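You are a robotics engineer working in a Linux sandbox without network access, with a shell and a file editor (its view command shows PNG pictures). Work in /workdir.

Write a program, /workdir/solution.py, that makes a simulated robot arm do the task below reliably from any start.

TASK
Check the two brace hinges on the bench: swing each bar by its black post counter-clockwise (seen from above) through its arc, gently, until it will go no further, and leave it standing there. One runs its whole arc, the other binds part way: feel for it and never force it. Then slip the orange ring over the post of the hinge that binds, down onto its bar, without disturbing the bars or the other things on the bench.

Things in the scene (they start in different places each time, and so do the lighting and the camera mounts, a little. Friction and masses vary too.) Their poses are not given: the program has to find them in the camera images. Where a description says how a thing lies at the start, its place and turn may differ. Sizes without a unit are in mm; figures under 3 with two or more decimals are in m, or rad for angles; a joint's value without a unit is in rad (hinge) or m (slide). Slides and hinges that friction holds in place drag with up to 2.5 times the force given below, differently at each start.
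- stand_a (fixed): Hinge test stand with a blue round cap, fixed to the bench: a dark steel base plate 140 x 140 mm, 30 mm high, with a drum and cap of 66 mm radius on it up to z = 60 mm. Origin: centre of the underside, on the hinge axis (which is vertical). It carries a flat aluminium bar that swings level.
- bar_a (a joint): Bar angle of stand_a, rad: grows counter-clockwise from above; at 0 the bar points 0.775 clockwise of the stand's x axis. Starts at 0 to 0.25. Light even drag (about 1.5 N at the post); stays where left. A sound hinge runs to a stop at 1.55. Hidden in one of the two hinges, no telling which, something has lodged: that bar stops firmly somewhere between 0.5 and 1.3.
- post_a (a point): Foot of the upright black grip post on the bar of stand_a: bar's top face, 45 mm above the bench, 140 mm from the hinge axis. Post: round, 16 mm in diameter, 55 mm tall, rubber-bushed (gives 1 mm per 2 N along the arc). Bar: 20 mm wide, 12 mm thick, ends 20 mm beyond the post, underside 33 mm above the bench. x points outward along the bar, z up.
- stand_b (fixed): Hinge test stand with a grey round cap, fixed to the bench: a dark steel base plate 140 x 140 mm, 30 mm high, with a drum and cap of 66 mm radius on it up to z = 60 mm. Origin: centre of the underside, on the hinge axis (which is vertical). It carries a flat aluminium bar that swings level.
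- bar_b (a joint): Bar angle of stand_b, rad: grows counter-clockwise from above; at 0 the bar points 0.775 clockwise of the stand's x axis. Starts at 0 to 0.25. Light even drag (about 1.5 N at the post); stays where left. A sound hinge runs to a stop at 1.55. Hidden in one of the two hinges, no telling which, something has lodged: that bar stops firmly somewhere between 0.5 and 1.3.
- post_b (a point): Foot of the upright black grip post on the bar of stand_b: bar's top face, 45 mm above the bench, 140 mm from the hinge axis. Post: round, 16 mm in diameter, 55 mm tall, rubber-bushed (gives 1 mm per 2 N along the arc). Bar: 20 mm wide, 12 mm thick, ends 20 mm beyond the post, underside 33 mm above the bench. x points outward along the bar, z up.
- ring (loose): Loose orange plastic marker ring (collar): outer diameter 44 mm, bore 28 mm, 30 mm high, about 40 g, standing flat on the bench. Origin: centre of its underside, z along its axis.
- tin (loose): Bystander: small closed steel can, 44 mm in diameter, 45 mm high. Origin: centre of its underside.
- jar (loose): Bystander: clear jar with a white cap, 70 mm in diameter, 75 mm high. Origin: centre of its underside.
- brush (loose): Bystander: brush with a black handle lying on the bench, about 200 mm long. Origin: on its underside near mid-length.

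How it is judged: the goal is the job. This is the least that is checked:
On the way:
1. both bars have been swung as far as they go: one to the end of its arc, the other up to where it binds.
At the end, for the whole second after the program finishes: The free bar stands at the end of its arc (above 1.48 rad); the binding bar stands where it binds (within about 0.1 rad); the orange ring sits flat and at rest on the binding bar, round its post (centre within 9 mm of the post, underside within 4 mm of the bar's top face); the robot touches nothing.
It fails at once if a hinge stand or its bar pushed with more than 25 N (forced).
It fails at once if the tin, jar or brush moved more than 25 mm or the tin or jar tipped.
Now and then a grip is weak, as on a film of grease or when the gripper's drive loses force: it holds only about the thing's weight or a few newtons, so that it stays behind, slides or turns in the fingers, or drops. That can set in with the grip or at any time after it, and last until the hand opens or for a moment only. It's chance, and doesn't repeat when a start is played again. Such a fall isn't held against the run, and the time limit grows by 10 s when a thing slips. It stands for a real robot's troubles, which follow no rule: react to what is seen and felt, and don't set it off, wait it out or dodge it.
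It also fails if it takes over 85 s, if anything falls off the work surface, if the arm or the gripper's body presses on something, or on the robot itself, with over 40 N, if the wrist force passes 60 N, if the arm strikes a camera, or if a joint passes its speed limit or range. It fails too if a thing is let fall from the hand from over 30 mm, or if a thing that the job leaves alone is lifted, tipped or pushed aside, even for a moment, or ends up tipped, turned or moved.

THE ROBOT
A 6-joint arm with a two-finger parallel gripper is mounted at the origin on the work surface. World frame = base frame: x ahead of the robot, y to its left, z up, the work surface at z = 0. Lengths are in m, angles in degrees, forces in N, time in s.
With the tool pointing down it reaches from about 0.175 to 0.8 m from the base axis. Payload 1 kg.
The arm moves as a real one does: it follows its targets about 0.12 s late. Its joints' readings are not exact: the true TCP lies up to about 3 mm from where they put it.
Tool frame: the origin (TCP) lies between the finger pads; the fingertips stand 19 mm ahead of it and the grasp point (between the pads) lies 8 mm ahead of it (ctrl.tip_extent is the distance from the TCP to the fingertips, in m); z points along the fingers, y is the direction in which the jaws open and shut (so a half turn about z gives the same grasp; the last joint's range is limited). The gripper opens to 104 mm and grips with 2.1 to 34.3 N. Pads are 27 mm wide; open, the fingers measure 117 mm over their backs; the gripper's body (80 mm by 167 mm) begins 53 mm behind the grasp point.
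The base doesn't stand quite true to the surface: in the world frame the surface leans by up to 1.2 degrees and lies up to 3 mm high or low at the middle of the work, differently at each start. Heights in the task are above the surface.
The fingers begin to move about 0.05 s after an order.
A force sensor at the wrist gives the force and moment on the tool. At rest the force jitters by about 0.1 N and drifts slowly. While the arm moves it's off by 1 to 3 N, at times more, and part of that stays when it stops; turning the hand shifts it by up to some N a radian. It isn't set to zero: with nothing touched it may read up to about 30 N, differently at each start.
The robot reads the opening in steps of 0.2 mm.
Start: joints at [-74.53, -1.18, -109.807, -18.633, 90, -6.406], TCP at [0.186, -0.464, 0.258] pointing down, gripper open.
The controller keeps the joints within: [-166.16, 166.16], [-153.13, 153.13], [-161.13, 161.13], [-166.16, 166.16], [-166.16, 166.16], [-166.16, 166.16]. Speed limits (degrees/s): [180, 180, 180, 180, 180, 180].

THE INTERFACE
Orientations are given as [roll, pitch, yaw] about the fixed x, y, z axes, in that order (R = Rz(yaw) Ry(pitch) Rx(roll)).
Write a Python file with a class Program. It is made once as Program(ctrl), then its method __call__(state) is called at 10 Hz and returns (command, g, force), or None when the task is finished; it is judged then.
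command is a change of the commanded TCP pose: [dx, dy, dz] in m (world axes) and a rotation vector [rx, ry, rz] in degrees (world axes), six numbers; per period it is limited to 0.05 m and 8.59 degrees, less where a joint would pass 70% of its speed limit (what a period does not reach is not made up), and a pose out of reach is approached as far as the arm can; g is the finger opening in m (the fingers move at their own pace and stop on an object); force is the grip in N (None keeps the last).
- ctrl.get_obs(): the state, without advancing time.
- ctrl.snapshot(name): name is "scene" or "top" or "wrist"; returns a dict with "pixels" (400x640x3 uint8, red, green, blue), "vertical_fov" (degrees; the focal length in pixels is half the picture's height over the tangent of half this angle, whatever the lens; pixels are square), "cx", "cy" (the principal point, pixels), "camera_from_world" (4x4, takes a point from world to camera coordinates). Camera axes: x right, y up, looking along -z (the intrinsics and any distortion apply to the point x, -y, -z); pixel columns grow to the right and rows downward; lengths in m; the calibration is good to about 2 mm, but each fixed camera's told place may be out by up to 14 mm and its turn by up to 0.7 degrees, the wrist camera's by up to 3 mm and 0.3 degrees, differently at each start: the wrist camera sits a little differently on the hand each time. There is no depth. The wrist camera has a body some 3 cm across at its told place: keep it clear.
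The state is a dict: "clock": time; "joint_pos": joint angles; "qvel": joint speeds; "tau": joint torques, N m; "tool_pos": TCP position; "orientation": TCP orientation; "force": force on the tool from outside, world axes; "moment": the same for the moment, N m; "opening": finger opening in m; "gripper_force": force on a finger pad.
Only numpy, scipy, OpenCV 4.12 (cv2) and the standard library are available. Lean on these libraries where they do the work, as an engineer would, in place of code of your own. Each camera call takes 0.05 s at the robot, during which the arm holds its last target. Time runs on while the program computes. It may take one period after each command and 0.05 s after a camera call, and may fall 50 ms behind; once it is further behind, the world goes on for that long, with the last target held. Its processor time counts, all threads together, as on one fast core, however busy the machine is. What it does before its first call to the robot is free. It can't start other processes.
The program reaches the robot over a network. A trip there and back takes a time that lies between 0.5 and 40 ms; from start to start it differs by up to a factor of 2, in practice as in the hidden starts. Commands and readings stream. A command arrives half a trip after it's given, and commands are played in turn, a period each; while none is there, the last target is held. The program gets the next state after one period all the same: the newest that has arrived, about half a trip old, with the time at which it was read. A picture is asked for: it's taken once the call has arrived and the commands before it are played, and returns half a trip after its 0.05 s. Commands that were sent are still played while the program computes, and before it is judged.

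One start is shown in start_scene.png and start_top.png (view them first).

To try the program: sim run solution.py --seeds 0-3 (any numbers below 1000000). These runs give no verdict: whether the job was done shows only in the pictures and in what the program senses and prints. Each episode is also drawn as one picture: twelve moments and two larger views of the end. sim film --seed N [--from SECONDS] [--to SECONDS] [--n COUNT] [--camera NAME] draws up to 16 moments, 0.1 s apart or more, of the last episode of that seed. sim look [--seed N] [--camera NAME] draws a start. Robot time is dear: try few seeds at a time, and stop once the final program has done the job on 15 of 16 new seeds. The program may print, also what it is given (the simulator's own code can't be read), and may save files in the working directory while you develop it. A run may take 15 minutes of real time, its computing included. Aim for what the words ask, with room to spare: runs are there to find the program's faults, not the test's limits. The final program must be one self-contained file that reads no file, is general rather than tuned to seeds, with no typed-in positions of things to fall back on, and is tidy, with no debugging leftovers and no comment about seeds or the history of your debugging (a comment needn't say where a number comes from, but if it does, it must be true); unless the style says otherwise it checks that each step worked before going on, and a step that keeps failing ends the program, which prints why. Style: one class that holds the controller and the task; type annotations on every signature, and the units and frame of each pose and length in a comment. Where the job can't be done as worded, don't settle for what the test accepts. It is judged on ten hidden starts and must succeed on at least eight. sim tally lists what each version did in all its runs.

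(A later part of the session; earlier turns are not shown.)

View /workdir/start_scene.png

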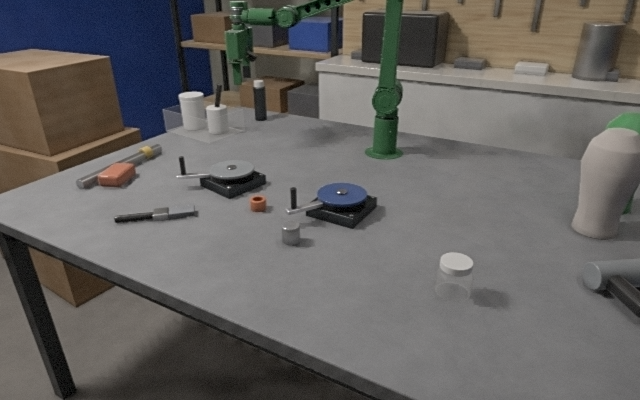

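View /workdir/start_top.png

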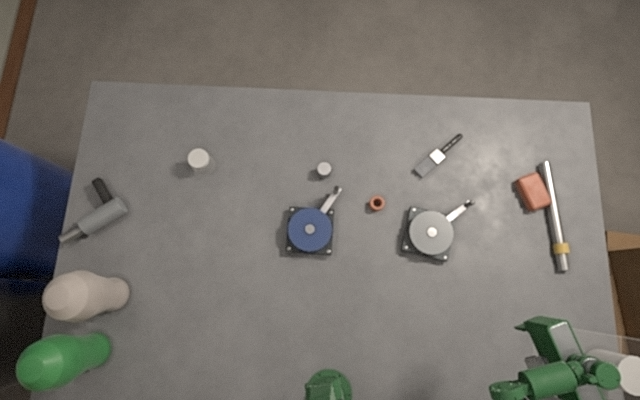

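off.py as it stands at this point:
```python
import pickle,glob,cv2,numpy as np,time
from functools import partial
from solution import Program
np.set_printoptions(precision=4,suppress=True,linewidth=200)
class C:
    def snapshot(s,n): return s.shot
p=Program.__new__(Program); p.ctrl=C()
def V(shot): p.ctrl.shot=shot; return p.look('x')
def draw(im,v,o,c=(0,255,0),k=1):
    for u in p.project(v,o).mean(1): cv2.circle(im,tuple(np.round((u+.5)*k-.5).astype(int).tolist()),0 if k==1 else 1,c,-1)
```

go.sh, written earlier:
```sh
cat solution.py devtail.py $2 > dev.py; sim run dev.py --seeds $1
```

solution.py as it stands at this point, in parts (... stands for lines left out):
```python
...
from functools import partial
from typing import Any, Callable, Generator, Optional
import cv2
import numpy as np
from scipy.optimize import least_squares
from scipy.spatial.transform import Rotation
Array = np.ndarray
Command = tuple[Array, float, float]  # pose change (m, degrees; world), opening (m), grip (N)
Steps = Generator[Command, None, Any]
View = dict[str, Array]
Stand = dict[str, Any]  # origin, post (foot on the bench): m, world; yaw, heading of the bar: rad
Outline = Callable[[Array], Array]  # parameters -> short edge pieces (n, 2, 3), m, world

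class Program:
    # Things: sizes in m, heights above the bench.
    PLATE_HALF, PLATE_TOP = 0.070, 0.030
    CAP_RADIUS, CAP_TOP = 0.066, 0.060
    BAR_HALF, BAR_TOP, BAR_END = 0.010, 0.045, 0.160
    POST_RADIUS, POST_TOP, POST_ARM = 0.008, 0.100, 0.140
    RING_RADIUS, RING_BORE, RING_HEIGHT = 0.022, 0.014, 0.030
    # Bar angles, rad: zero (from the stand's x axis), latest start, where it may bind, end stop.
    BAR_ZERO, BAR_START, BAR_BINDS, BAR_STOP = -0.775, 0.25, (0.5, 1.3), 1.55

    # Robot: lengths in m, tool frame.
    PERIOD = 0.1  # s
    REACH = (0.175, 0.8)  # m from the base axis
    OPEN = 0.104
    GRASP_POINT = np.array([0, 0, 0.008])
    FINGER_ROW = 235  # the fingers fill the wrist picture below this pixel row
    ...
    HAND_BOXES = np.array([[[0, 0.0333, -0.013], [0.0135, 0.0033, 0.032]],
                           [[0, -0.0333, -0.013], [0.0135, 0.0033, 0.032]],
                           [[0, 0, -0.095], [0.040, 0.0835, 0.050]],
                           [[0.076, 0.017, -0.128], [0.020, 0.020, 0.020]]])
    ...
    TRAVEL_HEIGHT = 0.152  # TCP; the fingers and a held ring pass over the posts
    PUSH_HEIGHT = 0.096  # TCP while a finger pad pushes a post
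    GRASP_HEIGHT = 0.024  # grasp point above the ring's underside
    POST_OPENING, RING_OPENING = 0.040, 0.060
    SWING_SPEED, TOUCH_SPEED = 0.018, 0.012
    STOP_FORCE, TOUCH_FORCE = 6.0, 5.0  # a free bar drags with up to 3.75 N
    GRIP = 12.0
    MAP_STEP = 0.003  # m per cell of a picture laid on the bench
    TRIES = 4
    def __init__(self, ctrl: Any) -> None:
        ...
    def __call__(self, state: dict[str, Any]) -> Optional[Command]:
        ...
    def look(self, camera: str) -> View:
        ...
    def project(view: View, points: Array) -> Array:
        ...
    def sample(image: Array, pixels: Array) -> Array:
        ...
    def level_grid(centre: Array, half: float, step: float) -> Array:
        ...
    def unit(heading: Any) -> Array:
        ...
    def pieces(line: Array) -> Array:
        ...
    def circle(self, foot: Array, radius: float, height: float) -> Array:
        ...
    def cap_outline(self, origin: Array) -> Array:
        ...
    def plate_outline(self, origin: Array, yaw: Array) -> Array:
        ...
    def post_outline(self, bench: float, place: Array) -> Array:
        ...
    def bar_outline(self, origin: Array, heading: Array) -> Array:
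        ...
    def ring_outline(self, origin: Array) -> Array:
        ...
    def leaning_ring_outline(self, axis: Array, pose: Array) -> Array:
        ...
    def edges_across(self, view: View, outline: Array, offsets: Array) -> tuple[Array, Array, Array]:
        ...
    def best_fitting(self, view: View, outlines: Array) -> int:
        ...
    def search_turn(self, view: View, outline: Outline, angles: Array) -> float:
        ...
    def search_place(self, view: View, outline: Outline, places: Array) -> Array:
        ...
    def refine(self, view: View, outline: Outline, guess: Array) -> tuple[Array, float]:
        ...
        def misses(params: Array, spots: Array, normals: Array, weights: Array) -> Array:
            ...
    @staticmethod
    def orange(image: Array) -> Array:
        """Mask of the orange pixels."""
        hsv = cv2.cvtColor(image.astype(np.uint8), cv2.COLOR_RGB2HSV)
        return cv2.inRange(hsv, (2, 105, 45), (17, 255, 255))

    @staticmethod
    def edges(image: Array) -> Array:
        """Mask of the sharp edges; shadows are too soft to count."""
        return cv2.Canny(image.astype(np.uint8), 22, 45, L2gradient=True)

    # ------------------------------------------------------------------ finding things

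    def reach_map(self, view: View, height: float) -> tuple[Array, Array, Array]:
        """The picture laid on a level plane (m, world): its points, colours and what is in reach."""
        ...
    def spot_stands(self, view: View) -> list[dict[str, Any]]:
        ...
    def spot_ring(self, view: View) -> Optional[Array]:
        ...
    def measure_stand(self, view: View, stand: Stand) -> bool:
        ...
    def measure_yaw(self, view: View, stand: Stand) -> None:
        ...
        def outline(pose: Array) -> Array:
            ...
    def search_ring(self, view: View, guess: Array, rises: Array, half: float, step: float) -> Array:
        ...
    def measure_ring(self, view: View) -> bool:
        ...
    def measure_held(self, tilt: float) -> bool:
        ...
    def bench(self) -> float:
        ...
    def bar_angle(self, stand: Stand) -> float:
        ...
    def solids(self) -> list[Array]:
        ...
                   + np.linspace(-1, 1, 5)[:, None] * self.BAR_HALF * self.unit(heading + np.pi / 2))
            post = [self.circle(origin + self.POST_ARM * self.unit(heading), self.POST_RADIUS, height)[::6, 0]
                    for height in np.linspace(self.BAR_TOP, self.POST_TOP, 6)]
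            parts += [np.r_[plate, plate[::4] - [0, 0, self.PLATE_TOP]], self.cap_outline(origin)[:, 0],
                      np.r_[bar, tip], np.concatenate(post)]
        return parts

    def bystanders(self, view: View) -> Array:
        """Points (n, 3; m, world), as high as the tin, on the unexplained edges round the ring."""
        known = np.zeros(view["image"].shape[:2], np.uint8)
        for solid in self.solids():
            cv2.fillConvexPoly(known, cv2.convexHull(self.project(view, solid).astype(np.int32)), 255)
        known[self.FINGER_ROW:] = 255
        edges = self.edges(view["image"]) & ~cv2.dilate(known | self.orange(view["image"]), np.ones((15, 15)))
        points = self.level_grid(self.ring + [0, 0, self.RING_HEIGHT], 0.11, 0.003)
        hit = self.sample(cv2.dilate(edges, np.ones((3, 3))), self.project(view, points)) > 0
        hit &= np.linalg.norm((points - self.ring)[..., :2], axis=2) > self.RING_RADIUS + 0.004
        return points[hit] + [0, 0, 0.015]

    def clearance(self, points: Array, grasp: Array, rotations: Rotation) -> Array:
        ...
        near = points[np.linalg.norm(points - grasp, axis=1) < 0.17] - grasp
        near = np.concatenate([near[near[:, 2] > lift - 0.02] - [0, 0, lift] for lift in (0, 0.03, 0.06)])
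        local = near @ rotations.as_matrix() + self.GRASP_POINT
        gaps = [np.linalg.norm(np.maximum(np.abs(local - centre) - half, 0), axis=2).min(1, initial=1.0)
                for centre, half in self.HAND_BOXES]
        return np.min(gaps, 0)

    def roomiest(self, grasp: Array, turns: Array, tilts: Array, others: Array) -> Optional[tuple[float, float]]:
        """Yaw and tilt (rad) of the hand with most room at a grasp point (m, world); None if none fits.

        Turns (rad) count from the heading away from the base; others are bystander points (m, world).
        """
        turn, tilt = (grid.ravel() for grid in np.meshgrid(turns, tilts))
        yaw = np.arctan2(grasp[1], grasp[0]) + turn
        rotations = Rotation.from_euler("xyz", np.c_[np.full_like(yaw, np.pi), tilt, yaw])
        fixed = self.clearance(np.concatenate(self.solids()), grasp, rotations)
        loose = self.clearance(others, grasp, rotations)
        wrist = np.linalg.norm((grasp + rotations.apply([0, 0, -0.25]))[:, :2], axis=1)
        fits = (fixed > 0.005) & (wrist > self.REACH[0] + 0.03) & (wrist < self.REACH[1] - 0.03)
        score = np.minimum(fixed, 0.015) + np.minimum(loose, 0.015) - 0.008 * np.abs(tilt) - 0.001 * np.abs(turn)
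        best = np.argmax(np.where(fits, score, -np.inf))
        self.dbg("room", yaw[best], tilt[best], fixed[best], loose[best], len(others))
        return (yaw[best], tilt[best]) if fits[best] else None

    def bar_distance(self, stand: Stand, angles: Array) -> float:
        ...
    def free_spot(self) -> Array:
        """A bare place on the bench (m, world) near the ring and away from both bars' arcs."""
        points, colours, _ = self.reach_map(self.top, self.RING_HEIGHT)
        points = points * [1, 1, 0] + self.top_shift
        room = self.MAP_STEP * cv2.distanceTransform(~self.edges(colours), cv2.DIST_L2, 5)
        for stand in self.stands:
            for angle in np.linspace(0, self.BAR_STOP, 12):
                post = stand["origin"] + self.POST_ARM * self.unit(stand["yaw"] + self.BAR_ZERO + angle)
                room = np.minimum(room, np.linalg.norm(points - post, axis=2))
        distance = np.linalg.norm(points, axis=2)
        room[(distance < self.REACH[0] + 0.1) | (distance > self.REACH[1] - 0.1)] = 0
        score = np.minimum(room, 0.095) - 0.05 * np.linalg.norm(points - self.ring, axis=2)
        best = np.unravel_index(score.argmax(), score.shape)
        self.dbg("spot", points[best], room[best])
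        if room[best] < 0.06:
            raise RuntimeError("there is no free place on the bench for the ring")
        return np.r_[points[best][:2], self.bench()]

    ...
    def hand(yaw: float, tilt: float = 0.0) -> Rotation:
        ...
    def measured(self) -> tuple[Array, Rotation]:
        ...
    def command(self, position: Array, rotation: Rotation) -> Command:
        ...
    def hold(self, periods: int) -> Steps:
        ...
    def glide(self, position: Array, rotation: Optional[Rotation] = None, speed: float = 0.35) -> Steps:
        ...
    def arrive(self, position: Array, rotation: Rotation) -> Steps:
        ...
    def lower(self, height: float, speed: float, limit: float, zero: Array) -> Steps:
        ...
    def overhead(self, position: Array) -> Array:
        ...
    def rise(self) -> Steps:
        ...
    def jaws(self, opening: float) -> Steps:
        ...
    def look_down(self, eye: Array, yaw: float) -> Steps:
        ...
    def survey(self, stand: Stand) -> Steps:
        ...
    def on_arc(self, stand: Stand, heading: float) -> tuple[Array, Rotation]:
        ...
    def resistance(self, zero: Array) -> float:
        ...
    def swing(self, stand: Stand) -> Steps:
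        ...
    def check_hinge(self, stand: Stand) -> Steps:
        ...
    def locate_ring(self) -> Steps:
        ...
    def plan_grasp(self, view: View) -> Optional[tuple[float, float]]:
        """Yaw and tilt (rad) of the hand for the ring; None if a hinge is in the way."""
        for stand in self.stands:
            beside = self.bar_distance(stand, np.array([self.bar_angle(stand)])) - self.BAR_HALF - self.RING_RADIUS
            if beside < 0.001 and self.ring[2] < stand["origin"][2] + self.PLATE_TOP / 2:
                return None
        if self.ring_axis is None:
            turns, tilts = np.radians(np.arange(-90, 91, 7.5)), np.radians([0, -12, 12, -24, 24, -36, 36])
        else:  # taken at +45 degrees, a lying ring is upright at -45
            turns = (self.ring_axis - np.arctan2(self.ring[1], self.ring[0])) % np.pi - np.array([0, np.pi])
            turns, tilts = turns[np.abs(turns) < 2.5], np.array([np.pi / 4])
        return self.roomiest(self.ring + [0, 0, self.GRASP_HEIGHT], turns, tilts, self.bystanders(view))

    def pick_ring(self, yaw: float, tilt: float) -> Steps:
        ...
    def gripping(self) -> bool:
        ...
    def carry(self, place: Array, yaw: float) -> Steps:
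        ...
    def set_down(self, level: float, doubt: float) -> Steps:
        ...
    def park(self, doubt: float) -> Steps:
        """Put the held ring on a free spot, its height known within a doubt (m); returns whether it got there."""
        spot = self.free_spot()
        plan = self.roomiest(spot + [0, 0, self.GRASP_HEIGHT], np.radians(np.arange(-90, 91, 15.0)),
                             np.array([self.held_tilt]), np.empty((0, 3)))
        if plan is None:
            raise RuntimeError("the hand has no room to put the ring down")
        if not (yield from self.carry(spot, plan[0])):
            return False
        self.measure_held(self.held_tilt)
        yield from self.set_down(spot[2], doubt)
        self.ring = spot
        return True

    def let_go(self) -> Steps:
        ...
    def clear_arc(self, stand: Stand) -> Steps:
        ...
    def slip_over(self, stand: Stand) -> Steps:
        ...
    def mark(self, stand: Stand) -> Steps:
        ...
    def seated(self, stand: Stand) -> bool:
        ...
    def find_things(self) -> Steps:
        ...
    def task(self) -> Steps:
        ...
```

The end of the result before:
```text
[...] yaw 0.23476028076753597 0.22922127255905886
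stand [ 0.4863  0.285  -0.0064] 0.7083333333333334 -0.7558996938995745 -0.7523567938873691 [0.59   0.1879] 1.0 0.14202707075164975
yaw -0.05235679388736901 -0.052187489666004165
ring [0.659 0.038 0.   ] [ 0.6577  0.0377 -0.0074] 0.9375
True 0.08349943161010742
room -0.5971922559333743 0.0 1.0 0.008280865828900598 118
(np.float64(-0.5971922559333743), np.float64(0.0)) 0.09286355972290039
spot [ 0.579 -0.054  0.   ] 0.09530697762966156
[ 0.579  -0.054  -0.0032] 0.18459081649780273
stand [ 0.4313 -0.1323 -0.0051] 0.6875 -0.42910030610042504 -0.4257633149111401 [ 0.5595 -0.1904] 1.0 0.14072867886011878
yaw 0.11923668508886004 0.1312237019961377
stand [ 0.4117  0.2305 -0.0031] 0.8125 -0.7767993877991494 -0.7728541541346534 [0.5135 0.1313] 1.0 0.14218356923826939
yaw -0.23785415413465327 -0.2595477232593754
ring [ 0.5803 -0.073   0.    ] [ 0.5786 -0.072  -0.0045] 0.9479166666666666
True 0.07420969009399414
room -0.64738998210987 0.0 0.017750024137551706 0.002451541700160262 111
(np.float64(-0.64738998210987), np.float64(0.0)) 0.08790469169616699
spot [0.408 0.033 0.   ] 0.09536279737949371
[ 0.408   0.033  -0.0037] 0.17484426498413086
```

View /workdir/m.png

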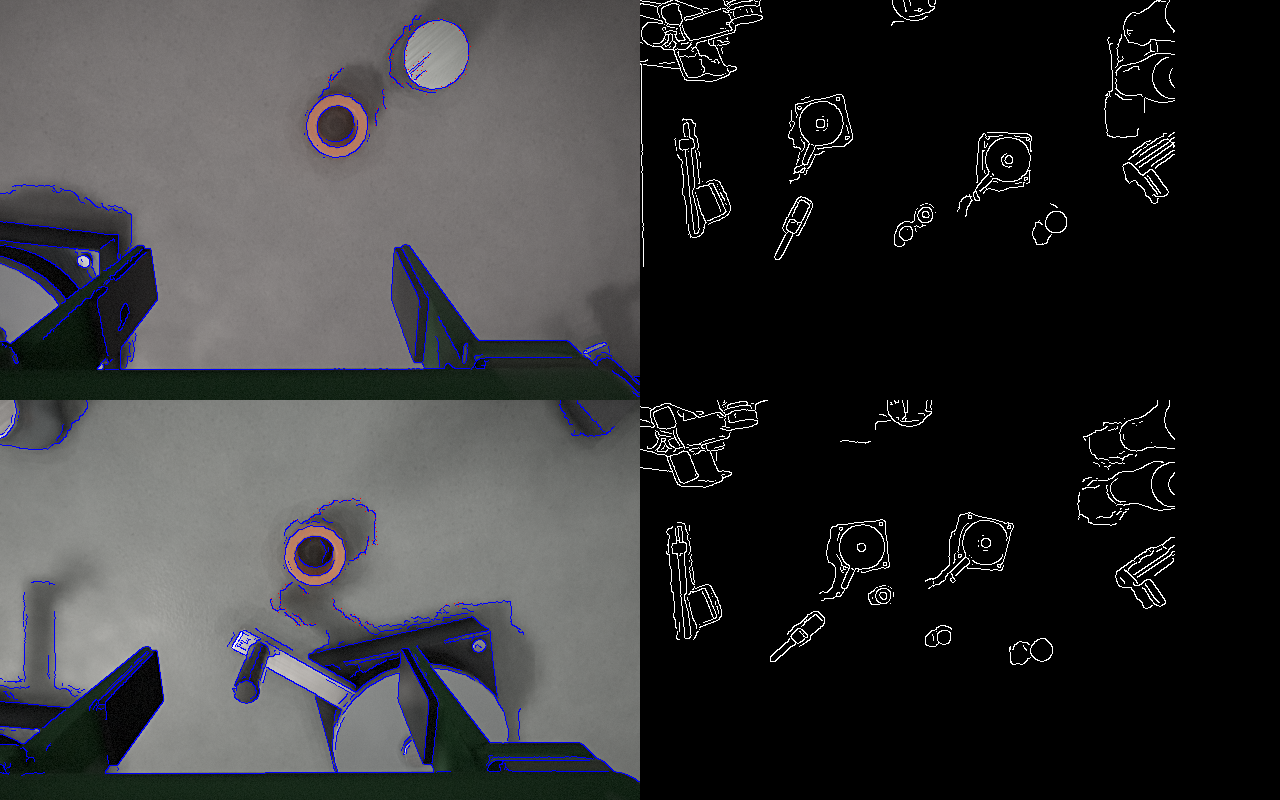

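```bash
cd /workdir; cat > t6.py <<'E'
from off import *
rows=[]
for f in sorted(glob.glob('data/run*'))[-2:]:
    log,sh,tr=pickle.load(open(f,'rb'))
    v=V(sh[-1]); r=[]
    for lo,hi in((30,60),(40,65),(50,80)):
        im=sh[-1]['pixels'][:,:,::-1].copy(); im[cv2.Canny(v['image'].astype(np.uint8),lo,hi,L2gradient=True)>0]=(0,255,0); r.append(im[:250,150:])
    rows.append(np.hstack(r))
cv2.imwrite('m.png',np.vstack(rows))
E
python3 t6.py
```

View /workdir/m.png

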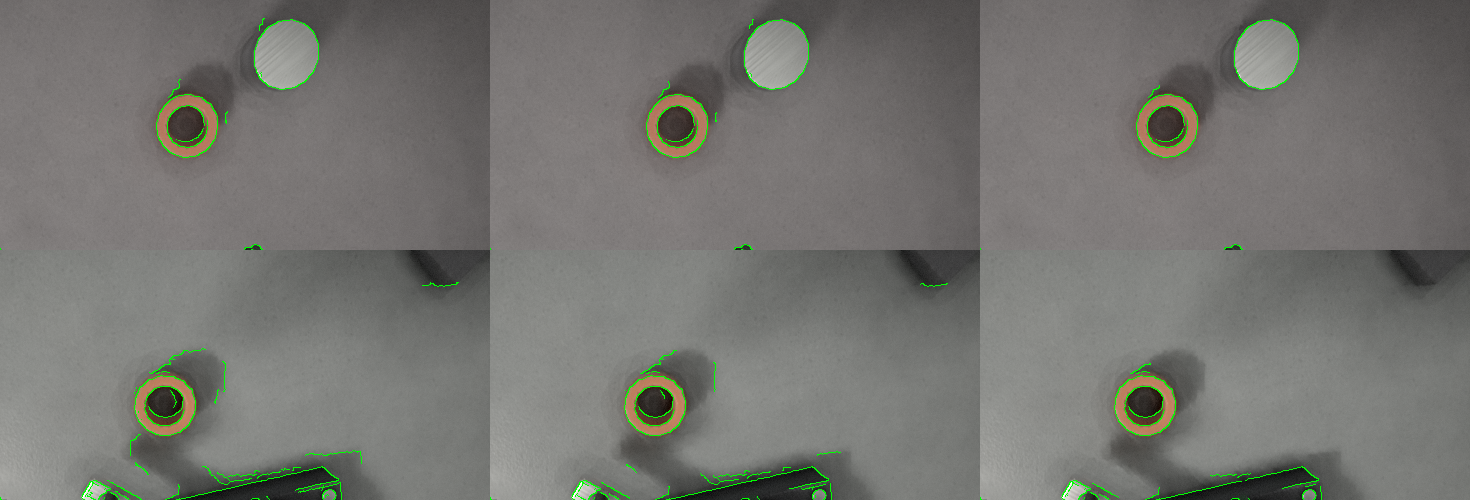

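```bash
cd /workdir; python3 - <<'E'
s=open('solution.py').read()
def rep(a,b):
    global s
    assert a in s,a; s=s.replace(a,b)
rep('''    def edges(image: Array) -> Array:
        """Mask of the sharp edges; shadows are too soft to count."""
        return cv2.Canny(image.astype(np.uint8), 22, 45, L2gradient=True)''','''    def edges(image: Array, sharpness: float) -> Array:
        """Mask of the edges of at least a sharpness (Canny's upper threshold)."""
        return cv2.Canny(image.astype(np.uint8), 0.65 * sharpness, sharpness, L2gradient=True)''')
rep("def bystanders(self, view: View) -> Array:","def bystanders(self, view: View, sharpness: float) -> Array:")
rep('''        edges = self.edges(view["image"]) & ~cv2.dilate(known | self.orange(view["image"]), np.ones((15, 15)))
        points = self.level_grid(self.ring + [0, 0, self.RING_HEIGHT], 0.11, 0.003)''','''        known = cv2.dilate(known | self.orange(view["image"]), np.ones((15, 15)))
        edges = self.edges(view["image"], sharpness) & ~known
        points = self.level_grid(np.r_[self.ring[:2], self.bench() + self.TIN_HEIGHT], 0.11, self.MAP_STEP)''')
rep("return points[hit] + [0, 0, 0.015]","return points[hit]")
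rep("0.022, 0.014, 0.030\n","0.022, 0.014, 0.030\n    TIN_HEIGHT = 0.045\n")
rep("tilts: Array, others: Array) ->","tilts: Array,\n                 view: Optional[View] = None) ->")
rep("others are bystander points (m, world).","a wrist view adds the loose things it shows.")
rep("        loose = self.clearance(others, grasp, rotations)\n","")
rep('''        score = np.minimum(fixed, 0.015) + np.minimum(loose, 0.015) - 0.008 * np.abs(tilt) - 0.001 * np.abs(turn)
''','''        score = np.minimum(fixed, 0.015) - 0.008 * np.abs(tilt) - 0.001 * np.abs(turn)
        loose = fixed
        if view is not None:
            for sharpness, weight in ((self.FAINT, 0.3), (self.SHARP, 1.0)):  # a faint edge may be a shadow's
                loose = self.clearance(self.bystanders(view, sharpness), grasp, rotations)
                score += weight * np.minimum(loose, 0.015)
''')
rep(", loose[best], len(others))",", loose[best])")
rep("~self.edges(colours)","~self.edges(colours, self.FAINT)")
rep("turns, tilts, self.bystanders(view))","turns, tilts, view)")
rep("np.array([self.held_tilt]), np.empty((0, 3)))","np.array([self.held_tilt]))")
rep("    TRIES = 4\n","    FAINT, SHARP = 40.0, 85.0  # edge thresholds\n    TRIES = 4\n")
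open('solution.py','w').write(s)
E
rm data/run*; sh go.sh 0-1
```

```text
seed 0: ran (69.88 s, 0.72 s of it while the program computed)
  peaks (forces smoothed over 0.04 s; joint_speed as a share of its limit): {'wrist_N': 10.91, 'joint_speed': 0.56}
  printed:
    data/run_1799213748158549705.pkl
    2.5 stand [ 0.4311 -0.1323 -0.0051] 0.6667 -0.4241 -0.4235 [ 0.5597 -0.1903] 1.0 0.1411
    2.5 yaw 0.1115 0.1026
    2.5 start angle 0.2489 [ 0.576  -0.0723 -0.0051]
    3.7 ring [ 0.58  -0.073  0.   ] [ 0.5792 -0.0721 -0.0043] 0.875
    3.7 room -0.6475 0.0 0.0179 0.0189
    8.6 spot [ 0.6981 -0.0483 -0.0051] 0.096
    8.6 room -0.0691 0.0 1.0 1.0
    9.8 held [-0.0029  0.0005  0.0291] 0.0468 0.6562 0.0441
    12.6 touch [-0.614   0.3781  3.1971] [ 0.6988 -0.0487  0.0283] [ 0.6981 -0.0483  0.0258]
    28.0 stop 9.4454 1.0036
    30.2 stand [ 0.4328 -0.1348 -0.0047] 0.8542 0.8843 0.8829 [ 0.5211 -0.0273] 0.9792 0.139
    30.2 felt 1.5517 seen 1.5553
    32.5 stand [ 0.4118  0.2309 -0.0038] 0.9167 -0.7668 -0.7718 [0.5142 0.1313] 1.0 0.1428
    32.5 yaw -0.2468 -0.2392
    32.5 start angle 0.2424 [ 0.6981 -0.0483 -0.0051]
    39.2 stop 8.3323 -0.2318
    41.4 stand [ 0.4118  0.2293 -0.0026] 0.9167 -0.3661 -0.363 [0.5445 0.1789] 1.0 0.1419
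    41.4 felt 0.6581 seen 0.6512
    43.2 ring [ 0.6988 -0.0501  0.    ] [ 0.6977 -0.0494 -0.0051] 0.9167
    43.2 seat [ 0.1532 -0.2282 -0.0475]
    43.2 room -0.5942 0.0 0.1113 0.0173
    48.0 held [0.0013 0.0005 0.0247] -0.0463 0.4271 0.0436
    48.0 spot [ 0.6981 -0.0483 -0.0051] 0.096
    48.0 room -0.0691 0.0 0.1223 0.1223
    49.3 held [-0.0018  0.0006  0.0271] 0.0316 0.625 0.0436
    52.9 touch [-0.1737  0.4723  4.3034] [ 0.699  -0.0487  0.0271] [ 0.6981 -0.0483  0.0243]
    55.5 ring [ 0.6994 -0.0501  0.    ] [ 0.6981 -0.0493 -0.0044] 0.9479
    55.5 seat [ 0.1536 -0.2282 -0.0467]
    55.5 room -0.7251 0.0 0.1028 0.0443
    60.3 held [0.0001 0.0009 0.0265] -0.0078 0.5 0.0438
    62.1 held [-0.003   0.0005  0.0286] 0.0501 0.5417 0.0438
    62.1 aim [-0.0023  0.0009  0.1181]
    62.8 held [-0.0036  0.0004  0.0293] 0.0045 0.5625 0.0438
    62.8 aim [-0.0003  0.0001  0.1194]
    66.1 touch [-0.398  -0.4377  4.5115] [0.5477 0.1786 0.0753] [0.5464 0.1788 0.072 ]
    68.4 stand [ 0.4116  0.2294 -0.0028] 0.8958 -0.363 -0.3704 [0.5416 0.1789] 0.5 0.1395
    68.4 ring [0.549  0.1785 0.    ] [0.5476 0.1769 0.0458] 0.6562
    68.4 seat [ 0.0059 -0.002   0.0036]
    Done: the bars stop at 0.65 and 1.56 rad, and the ring is on the one that binds.
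seed 1: ran (51.78 s, 0.4 s of it while the program computed)
  peaks (forces smoothed over 0.04 s; joint_speed as a share of its limit): {'wrist_N': 10.61, 'joint_speed': 0.53}
  printed:
    data/run_1799213748171429744.pkl
    2.0 stand [ 0.3788 -0.2691 -0.0039] 0.7917 -0.415 -0.414 [ 0.5091 -0.3264] 1.0 0.1423
    2.0 yaw 0.221 0.2192
    2.0 start angle 0.1418 [ 0.6533  0.0369 -0.0039]
    13.5 stop 9.7744 0.7303
    15.7 stand [ 0.3771 -0.2714 -0.0031] 0.9375 0.601 0.6027 [ 0.4937 -0.1912] 0.9792 0.1415
    15.7 felt 1.1618 seen 1.1585
    18.2 stand [ 0.4866  0.2854 -0.0063] 0.8125 -0.7459 -0.7526 [0.5902 0.1885] 1.0 0.1418
    18.2 yaw -0.0526 -0.0512
    18.2 start angle 0.0736 [ 0.6533  0.0369 -0.0039]
    33.5 stop 7.3469 0.8546
    35.7 stand [ 0.483   0.2818 -0.0057] 0.7292 0.7203 0.7199 [0.5893 0.375 ] 0.8958 0.1414
    35.7 felt 1.5565 seen 1.5461
    37.5 ring [0.6592 0.0374 0.    ] [ 0.6579  0.0381 -0.007 ] 0.9688
    37.5 seat [ 0.1642  0.2293 -0.0489]
    37.5 room -0.4657 0.0 1.0 0.031
    42.3 held [-0.0008 -0.0025  0.0294] 0.0373 0.5417 0.0443
    44.5 held [-0.0005 -0.0024  0.0288] 0.0004 0.6979 0.0443
    44.5 aim [ 0.0005 -0.0009  0.1209]
    47.9 touch [-0.3192  0.9719  3.3869] [ 0.4957 -0.1941  0.0733] [ 0.4949 -0.1934  0.0709]
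    50.3 stand [ 0.3771 -0.2713 -0.0031] 0.9583 0.5977 0.6144 [ 0.4913 -0.1907] 0.4583 0.1398
    50.3 ring [ 0.4965 -0.1905  0.    ] [ 0.4954 -0.1916  0.039 ] 0.75
    50.3 seat [ 0.004  -0.0009 -0.0029]
    Done: the bars stop at 1.16 and 1.55 rad, and the ring is on the one that binds.
seed 0 drawn, picture: /workdir/pics/film_5_0.png
seed 1 drawn, picture: /workdir/pics/film_5_1.png
2 run
```

```bash
cd /workdir; cat > t7.py <<'E'
from off import *
import sys
ims=[]
f0,f1=sorted(glob.glob('data/run*'))[-2:]
for f,idx in((f0,(-7,-6,-4,-2,-1)),(f1,(-3,-2,-1))):
    log,sh,tr=pickle.load(open(f,'rb'))
    for i in idx: ims.append(cv2.resize(sh[i]['pixels'][20:380,130:430,::-1],None,fx=1.3,fy=1.3))
cv2.imwrite('m.png',np.vstack([np.hstack(ims[:4]),np.hstack(ims[4:])]))
for s in log:
    if 37<s['clock']<49: print(round(s['clock'],1),s['tool_pos'],(s['tool_pos']-s['cmd'])*1000,s['force'].round(1),s['opening'],round(s['gripper_force'],1))
E
python3 t7.py
```

View /workdir/m.png

View /workdir/pics/film_5_0.png

```text
37.1 [0.6045 0.0693 0.161 ] [-5.8654 13.5899  2.1645] [  2.2 -14.8  -6.9] 0.103812 0.0
37.2 [0.6084 0.0569 0.1597] [-3.0721  5.2529  1.2498] [  2.6 -14.4  -7.4] 0.103812 0.0
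37.3 [0.6106 0.0514 0.1589] [-0.9562 -0.234   0.4726] [  2.7 -14.6  -6.9] 0.103812 0.0
37.4 [0.6113 0.0507 0.1586] [-0.2351 -1.0013  0.2028] [  3.  -14.   -7.1] 0.103812 0.0
37.5 [0.6115 0.0509 0.1586] [-0.0156 -0.7839  0.1185] [  3.2 -14.4  -7.1] 0.103812 0.0
37.7 [0.6118 0.0512 0.1585] [-1.6597  0.0723  0.4827] [  2.8 -14.   -7.2] 0.10168 0.0
37.8 [0.6136 0.0515 0.1582] [-5.1609  1.9148  1.4898] [  2.6 -15.   -6.2] 0.079376 0.0
37.9 [0.6177 0.0522 0.1573] [-8.463   4.7787  2.3352] [  1.3 -14.7  -6.5] 0.062648 0.0
38.0 [0.6242 0.051  0.1558] [-10.4933   6.0911   2.7792] [  1.7 -14.4  -6.6] 0.060352 0.0
38.1 [0.6322 0.0488 0.1539] [-11.0478   6.3477   2.9151] [  2.3 -15.   -6.3] 0.060024 0.0
38.2 [0.6404 0.0461 0.152 ] [-10.1734   5.9005   2.6796] [  4.2 -14.8  -7.7] 0.060024 0.0
38.3 [0.648  0.0438 0.1501] [-7.8449  5.0879  2.0806] [  2.9 -15.   -5.6] 0.060024 0.0
38.4 [0.6538 0.0414 0.1487] [-4.0386  3.3139  1.1419] [  2.5 -13.2  -6. ] 0.060024 0.0
38.5 [0.657  0.039  0.1479] [-0.8811  0.917   0.371 ] [  3.6 -14.6  -6.9] 0.060024 0.0
38.6 [0.6579 0.038  0.1477] [ 0.033  -0.1033  0.145 ] [  3.1 -14.6  -7.1] 0.060024 0.0
38.7 [0.658  0.038  0.1477] [ 0.1798 -0.0899  0.1207] [  3.  -14.6  -6.6] 0.060024 0.0
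38.8 [0.6581 0.038  0.1475] [ 0.2109 -0.1704  2.6846] [  2.9 -14.8  -6.5] 0.060024 0.0
38.9 [0.6589 0.0379 0.1463] [ 0.9906 -0.2434  8.8991] [  2.8 -14.3  -6.7] 0.060024 0.0
39.0 [0.6593 0.0379 0.141 ] [ 1.4405 -0.2431 14.4466] [  1.9 -13.3  -6.5] 0.060024 0.0
39.1 [0.6588 0.038  0.1305] [ 0.9625 -0.1786 17.2332] [  1.7 -15.   -7.4] 0.060024 0.0
39.2 [0.6585 0.038  0.1175] [ 0.6035 -0.0861 18.7315] [  2.3 -13.3  -6.7] 0.060024 0.0
39.3 [0.6583 0.0381 0.1034] [ 0.4043  0.0149 19.0122] [  1.2 -12.9  -7.5] 0.060024 0.0
39.4 [0.6582 0.0382 0.089 ] [ 0.2949  0.0747 17.913 ] [  2.6 -14.1  -7.4] 0.060024 0.0
39.5 [0.658  0.0382 0.0754] [ 0.1565  0.0553 15.2385] [  2.5 -14.7  -6.6] 0.060024 0.0
39.6 [0.6579 0.0381 0.0639] [ 0.0502 -0.0602 11.0903] [  3.2 -15.6  -7.2] 0.060024 0.0
39.7 [0.6578 0.0379 0.0555] [-0.039  -0.2017  5.4577] [  2.8 -13.7  -7.1] 0.060024 0.0
39.8 [0.6579 0.0378 0.0513] [ 0.0341 -0.3145  1.3144] [  2.1 -14.6  -7.3] 0.060024 0.0
39.9 [0.6581 0.0377 0.0504] [ 0.2453 -0.3826  0.3851] [  2.5 -15.1  -6.7] 0.060024 0.0
40.0 [0.6583 0.0377 0.0502] [ 0.4392 -0.4139  3.1976] [  3.2 -15.3  -6.8] 0.060024 0.0
40.1 [0.6583 0.0377 0.0483] [ 0.4853 -0.4105  4.2392] [  2.5 -14.3  -6.9] 0.060024 0.0
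40.2 [0.6582 0.0377 0.0452] [ 0.3059 -0.4242  4.1529] [  2.7 -13.5  -6.4] 0.060024 0.0
40.3 [0.6581 0.0377 0.0421] [ 0.2192 -0.4245  4.033 ] [  2.9 -14.8  -6.8] 0.060024 0.0
40.4 [0.6581 0.0377 0.039 ] [ 0.2003 -0.4263  3.9947] [  3.  -14.8  -6.9] 0.060024 0.0
40.5 [0.6581 0.0377 0.036 ] [ 0.1971 -0.4283  3.9923] [  2.7 -14.6  -7.2] 0.060024 0.0
40.6 [0.6581 0.0377 0.033 ] [ 0.1922 -0.4295  3.9885] [  2.8 -15.3  -7. ] 0.060024 0.0
40.7 [0.6581 0.0377 0.03  ] [ 0.1955 -0.4237  3.9942] [  2.8 -15.2  -7.7] 0.060024 0.0
40.8 [0.658  0.0377 0.0271] [ 0.1105 -0.4421  2.0714] [  3.1 -14.3  -6.9] 0.060024 0.0
40.9 [0.6579 0.0377 0.0255] [ 0.0754 -0.4304  0.4447] [  2.7 -15.   -6.8] 0.057892 0.0
41.0 [0.658  0.0377 0.0252] [ 0.158  -0.464   0.1242] [  3.  -15.   -6.3] 0.04428 12.0
41.1 [0.658  0.0377 0.0252] [ 0.1851 -0.4521  0.1237] [  2.8 -14.8  -6.4] 0.04428 12.0
41.2 [0.658  0.0377 0.0252] [ 0.1858 -0.46   -4.079 ] [  2.9 -14.9  -6.3] 0.04428 12.0
41.3 [0.6569 0.0377 0.0261] [ -0.9156  -0.452  -14.3807] [  2.8 -14.8  -7.5] 0.04428 12.0
41.4 [0.6567 0.0376 0.0349] [ -1.2041  -0.53   -21.9011] [  2.4 -14.9  -6.6] 0.04428 12.0
41.5 [0.6565 0.0375 0.0495] [ -1.3681  -0.6095 -26.6481] [  2.2 -15.7  -5.7] 0.04428 12.0
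41.6 [0.6569 0.0375 0.0679] [ -1.0042  -0.6298 -28.5558] [  2.6 -15.8  -9.7] 0.04428 12.0
41.7 [0.6571 0.0375 0.0878] [ -0.7308  -0.6396 -27.967 ] [  1.8 -13.6  -6.9] 0.04428 12.0
41.8 [0.6574 0.0375 0.1074] [ -0.5055  -0.6344 -24.6816] [  3.1 -15.1  -7.9] 0.04428 12.0
41.9 [0.6575 0.0375 0.1247] [ -0.3351  -0.5893 -18.6735] [  2.9 -13.8  -6.4] 0.04428 12.0
42.0 [0.6576 0.0377 0.1376] [-0.2265 -0.4327 -9.9485] [  2.9 -14.7  -7.3] 0.04428 12.0
42.1 [0.6577 0.038  0.1446] [-0.1192 -0.1408 -2.9746] [  2.1 -15.   -6.5] 0.04428 12.0
42.2 [0.6576 0.0384 0.1464] [-0.271   0.2526 -1.2112] [  2.6 -15.1  -7. ] 0.04428 12.0
42.3 [0.6575 0.0388 0.1466] [-0.3587  0.633  -1.0114] [  3.  -14.7  -7.2] 0.04428 12.0
42.6 [0.6578 0.0384 0.1474] [ 2.3007  3.6479 -0.1398] [  2.7 -14.2  -7.5] 0.04428 12.0
42.7 [0.6568 0.0358 0.1489] [ 7.9652 10.4506  1.3582] [  2.5 -14.3  -6.6] 0.04428 12.0
42.8 [0.6514 0.028  0.1487] [12.7934 17.1823  1.3054] [  3.7 -14.6  -7.1] 0.04428 12.0
42.9 [0.6426 0.0151 0.1487] [17.0357 22.8363  1.3625] [  4.  -14.6  -7.8] 0.04428 12.0
43.0 [ 0.6308 -0.0022  0.1487] [20.4055 27.1839  1.4609] [  3.1 -15.8  -7. ] 0.04428 12.0
43.1 [ 0.6165 -0.0229  0.1486] [22.8159 30.1577  1.5519] [  2.7 -17.6  -7.8] 0.04428 12.0
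43.2 [ 0.6006 -0.0459  0.1485] [24.2303 31.8019  1.6155] [  2.3 -12.7  -6.9] 0.04428 12.0
43.3 [ 0.5837 -0.0702  0.1484] [24.6278 32.0731  1.6401] [  4.  -15.9  -7.6] 0.04428 12.0
43.4 [ 0.5663 -0.0954  0.1483] [23.9163 30.5186  1.6657] [  1.6 -15.   -4.3] 0.04428 12.0
43.5 [ 0.5492 -0.1208  0.1482] [21.9765 26.7553  1.6558] [  1.3 -13.4  -5.4] 0.04428 12.0
43.6 [ 0.5333 -0.1436  0.148 ] [19.1234 22.4815  1.6194] [  1.3 -14.2  -6.5] 0.04428 12.0
43.7 [ 0.5194 -0.163   0.1479] [15.4719 17.6291  1.5884] [  1.9 -15.9  -6. ] 0.04428 12.0
43.8 [ 0.5082 -0.1786  0.1478] [10.8749 11.4462  1.5299] [  2.1 -14.7  -5.7] 0.04428 12.0
43.9 [ 0.5003 -0.1896  0.1478] [5.3536 3.8809 1.4798] [  2.3 -15.3  -6.8] 0.04428 12.0
44.0 [ 0.4963 -0.195   0.1477] [ 1.377  -1.5806  1.4532] [  2.6 -14.5  -7. ] 0.04428 12.0
44.1 [ 0.4952 -0.1958  0.1474] [ 0.3127 -2.378   1.1269] [  2.4 -14.8  -7.1] 0.04428 12.0
44.2 [ 0.4949 -0.1955  0.147 ] [ 0.0142 -2.0746  0.6978] [  2.5 -14.2  -7.1] 0.04428 12.0
44.3 [ 0.4949 -0.1952  0.1468] [-0.0391 -1.7133  0.4878] [  2.3 -14.1  -7.5] 0.04428 12.0
44.4 [ 0.4949 -0.1947  0.1466] [ 0.0338 -1.2366  0.3528] [  2.4 -14.   -7.4] 0.04428 12.0
44.5 [ 0.495  -0.1943  0.1466] [ 0.1123 -0.8741  0.2819] [  2.6 -14.1  -7.3] 0.04428 12.0
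44.7 [ 0.4952 -0.1939  0.1465] [ 0.2481 -0.5085  2.6802] [  2.5 -14.4  -8. ] 0.04428 12.0
44.8 [ 0.4955 -0.1941  0.1456] [ 0.5572 -0.6208  7.1779] [  3.1 -14.5  -6.7] 0.04428 12.0
44.9 [ 0.4953 -0.194   0.1411] [ 0.3906 -0.5198  7.9501] [  2.8 -14.4  -7.3] 0.04428 12.0
45.0 [ 0.495  -0.1938  0.1355] [ 0.1112 -0.3668  4.8068] [  2.9 -14.5  -8.4] 0.04428 12.0
45.1 [ 0.4949 -0.1937  0.1319] [ 0.0145 -0.2973  1.254 ] [  1.9 -14.3  -7.6] 0.04428 12.0
45.2 [ 0.495  -0.1938  0.131 ] [ 0.1384 -0.3657  0.2914] [  2.4 -14.1  -7. ] 0.04428 12.0
45.3 [ 0.4951 -0.1939  0.1309] [ 0.2338 -0.4257  0.1993] [  2.6 -14.2  -7. ] 0.04428 12.0
45.4 [ 0.4952 -0.1939  0.1308] [ 0.3112 -0.4484  1.3268] [  2.6 -14.5  -6.8] 0.04428 12.0
45.5 [ 0.4952 -0.1939  0.1299] [ 0.2793 -0.4429  1.6788] [  2.3 -14.5  -7.3] 0.04428 12.0
45.6 [ 0.4951 -0.1938  0.1287] [ 0.2115 -0.4036  1.6458] [  2.8 -14.8  -7.2] 0.04428 12.0
45.7 [ 0.4951 -0.1938  0.1275] [ 0.2002 -0.4039  1.633 ] [  2.3 -14.9  -7.3] 0.04428 12.0
45.8 [ 0.4951 -0.1938  0.1263] [ 0.1968 -0.4005  1.6092] [  2.5 -14.6  -7.6] 0.04428 12.0
45.9 [ 0.4951 -0.1938  0.1251] [ 0.1993 -0.407   1.6187] [  2.2 -14.3  -7.3] 0.04428 12.0
46.0 [ 0.4951 -0.1938  0.1239] [ 0.1977 -0.4023  1.615 ] [  2.3 -14.5  -7.1] 0.04428 12.0
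46.1 [ 0.4951 -0.1938  0.1227] [ 0.2026 -0.4019  1.6248] [  2.6 -13.5  -7.7] 0.04428 12.0
46.2 [ 0.4951 -0.1938  0.1215] [ 0.2061 -0.4072  1.6322] [  2.4 -14.5  -7.6] 0.04428 12.0
46.3 [ 0.4951 -0.1938  0.1203] [ 0.2009 -0.4069  1.6171] [  2.3 -14.2  -7.2] 0.04428 12.0
46.4 [ 0.4951 -0.1938  0.1191] [ 0.2003 -0.3986  1.6194] [  2.5 -13.9  -7.4] 0.04428 12.0
46.5 [ 0.4951 -0.1938  0.1179] [ 0.1877 -0.3966  1.2375] [  2.  -14.1  -6.9] 0.04428 12.0
46.6 [ 0.4951 -0.1939  0.1169] [ 0.2401 -0.4256  2.5099] [  2.1 -14.5  -7.1] 0.04428 12.0
46.7 [ 0.4953 -0.1939  0.115 ] [ 0.3752 -0.4928  6.4172] [  2.9 -14.6  -7.5] 0.04428 12.0
46.8 [ 0.4953 -0.1939  0.1102] [ 0.3927 -0.4967  9.6724] [  3.  -15.   -7.1] 0.04428 12.0
46.9 [ 0.4952 -0.1939  0.1029] [ 0.2716 -0.4492 11.0858] [  2.2 -14.   -8. ] 0.04428 12.0
47.0 [ 0.4951 -0.1938  0.0945] [ 0.1556 -0.3774 10.6661] [  2.5 -13.7  -6.8] 0.04428 12.0
47.1 [ 0.495  -0.1938  0.0863] [ 0.0603 -0.3269  8.4185] [  2.9 -13.4  -8.1] 0.04428 12.0
47.2 [ 0.4949 -0.1937  0.08  ] [-0.0269 -0.2832  4.322 ] [  1.9 -14.4  -7.6] 0.04428 12.0
47.3 [ 0.4949 -0.1937  0.0767] [ 0.0159 -0.3103  0.9966] [  2.  -14.4  -7.4] 0.04428 12.0
47.4 [ 0.4951 -0.1938  0.0759] [ 0.1988 -0.3999  0.2388] [  2.4 -14.6  -7.1] 0.04428 12.0
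47.5 [ 0.4952 -0.1939  0.0758] [ 0.2671 -0.4442  0.1788] [  2.4 -14.6  -7. ] 0.04428 12.0
47.6 [ 0.4952 -0.1939  0.0758] [ 0.3295 -0.4659  1.3244] [  2.4 -14.5  -6.9] 0.04428 12.0
47.7 [ 0.4952 -0.1939  0.075 ] [ 0.3199 -0.4672  1.7084] [  2.5 -14.3  -7.3] 0.04428 12.0
47.8 [ 0.4951 -0.1939  0.0737] [ 0.2371 -0.4218  1.6744] [  2.7 -14.   -6.8] 0.04428 12.0
47.9 [ 0.4957 -0.1941  0.0733] [ 0.7734 -0.6327  2.4554] [  2.1 -13.7  -3.7] 0.04428 12.0
48.0 [ 0.496  -0.1941  0.0731] [ 1.1464 -0.7078 -0.2407] [  1.7 -13.6  -1.4] 0.04428 12.0
48.1 [ 0.4954 -0.1939  0.0725] [ 0.5348 -0.4335 -0.7835] [  3.  -15.2  -6.2] 0.046412 0.0
48.2 [ 0.4946 -0.1935  0.0717] [-0.3132 -0.0245 -1.6135] [  3.6 -14.2  -7. ] 0.058056 0.0
48.3 [ 0.4945 -0.1935  0.0717] [-0.4458 -0.081  -1.6496] [  2.6 -14.4  -6.9] 0.059696 0.0
48.4 [ 0.4946 -0.1935  0.072 ] [-0.3463 -0.0901 -1.2939] [  3.  -13.9  -6.7] 0.060024 0.0
48.5 [ 0.4946 -0.1936  0.0724] [-0.2649 -0.1571 -0.8938] [  2.9 -14.1  -6.7] 0.060024 0.0
48.6 [ 0.4945 -0.1935  0.0729] [-0.3753 -0.0944 -4.5779] [  2.6 -14.5  -7. ] 0.060024 0.0
48.7 [ 0.494  -0.1932  0.0757] [ -0.9154   0.2059 -12.364 ] [  2.6 -14.5  -7.7] 0.060024 0.0
48.8 [ 0.4942 -0.1934  0.0844] [ -0.664    0.0673 -18.1158] [  3.6 -14.5  -8.3] 0.060024 0.0
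48.9 [ 0.4947 -0.1936  0.0977] [ -0.242   -0.1631 -20.6534] [  3.  -14.9  -6.6] 0.060024 0.0
```

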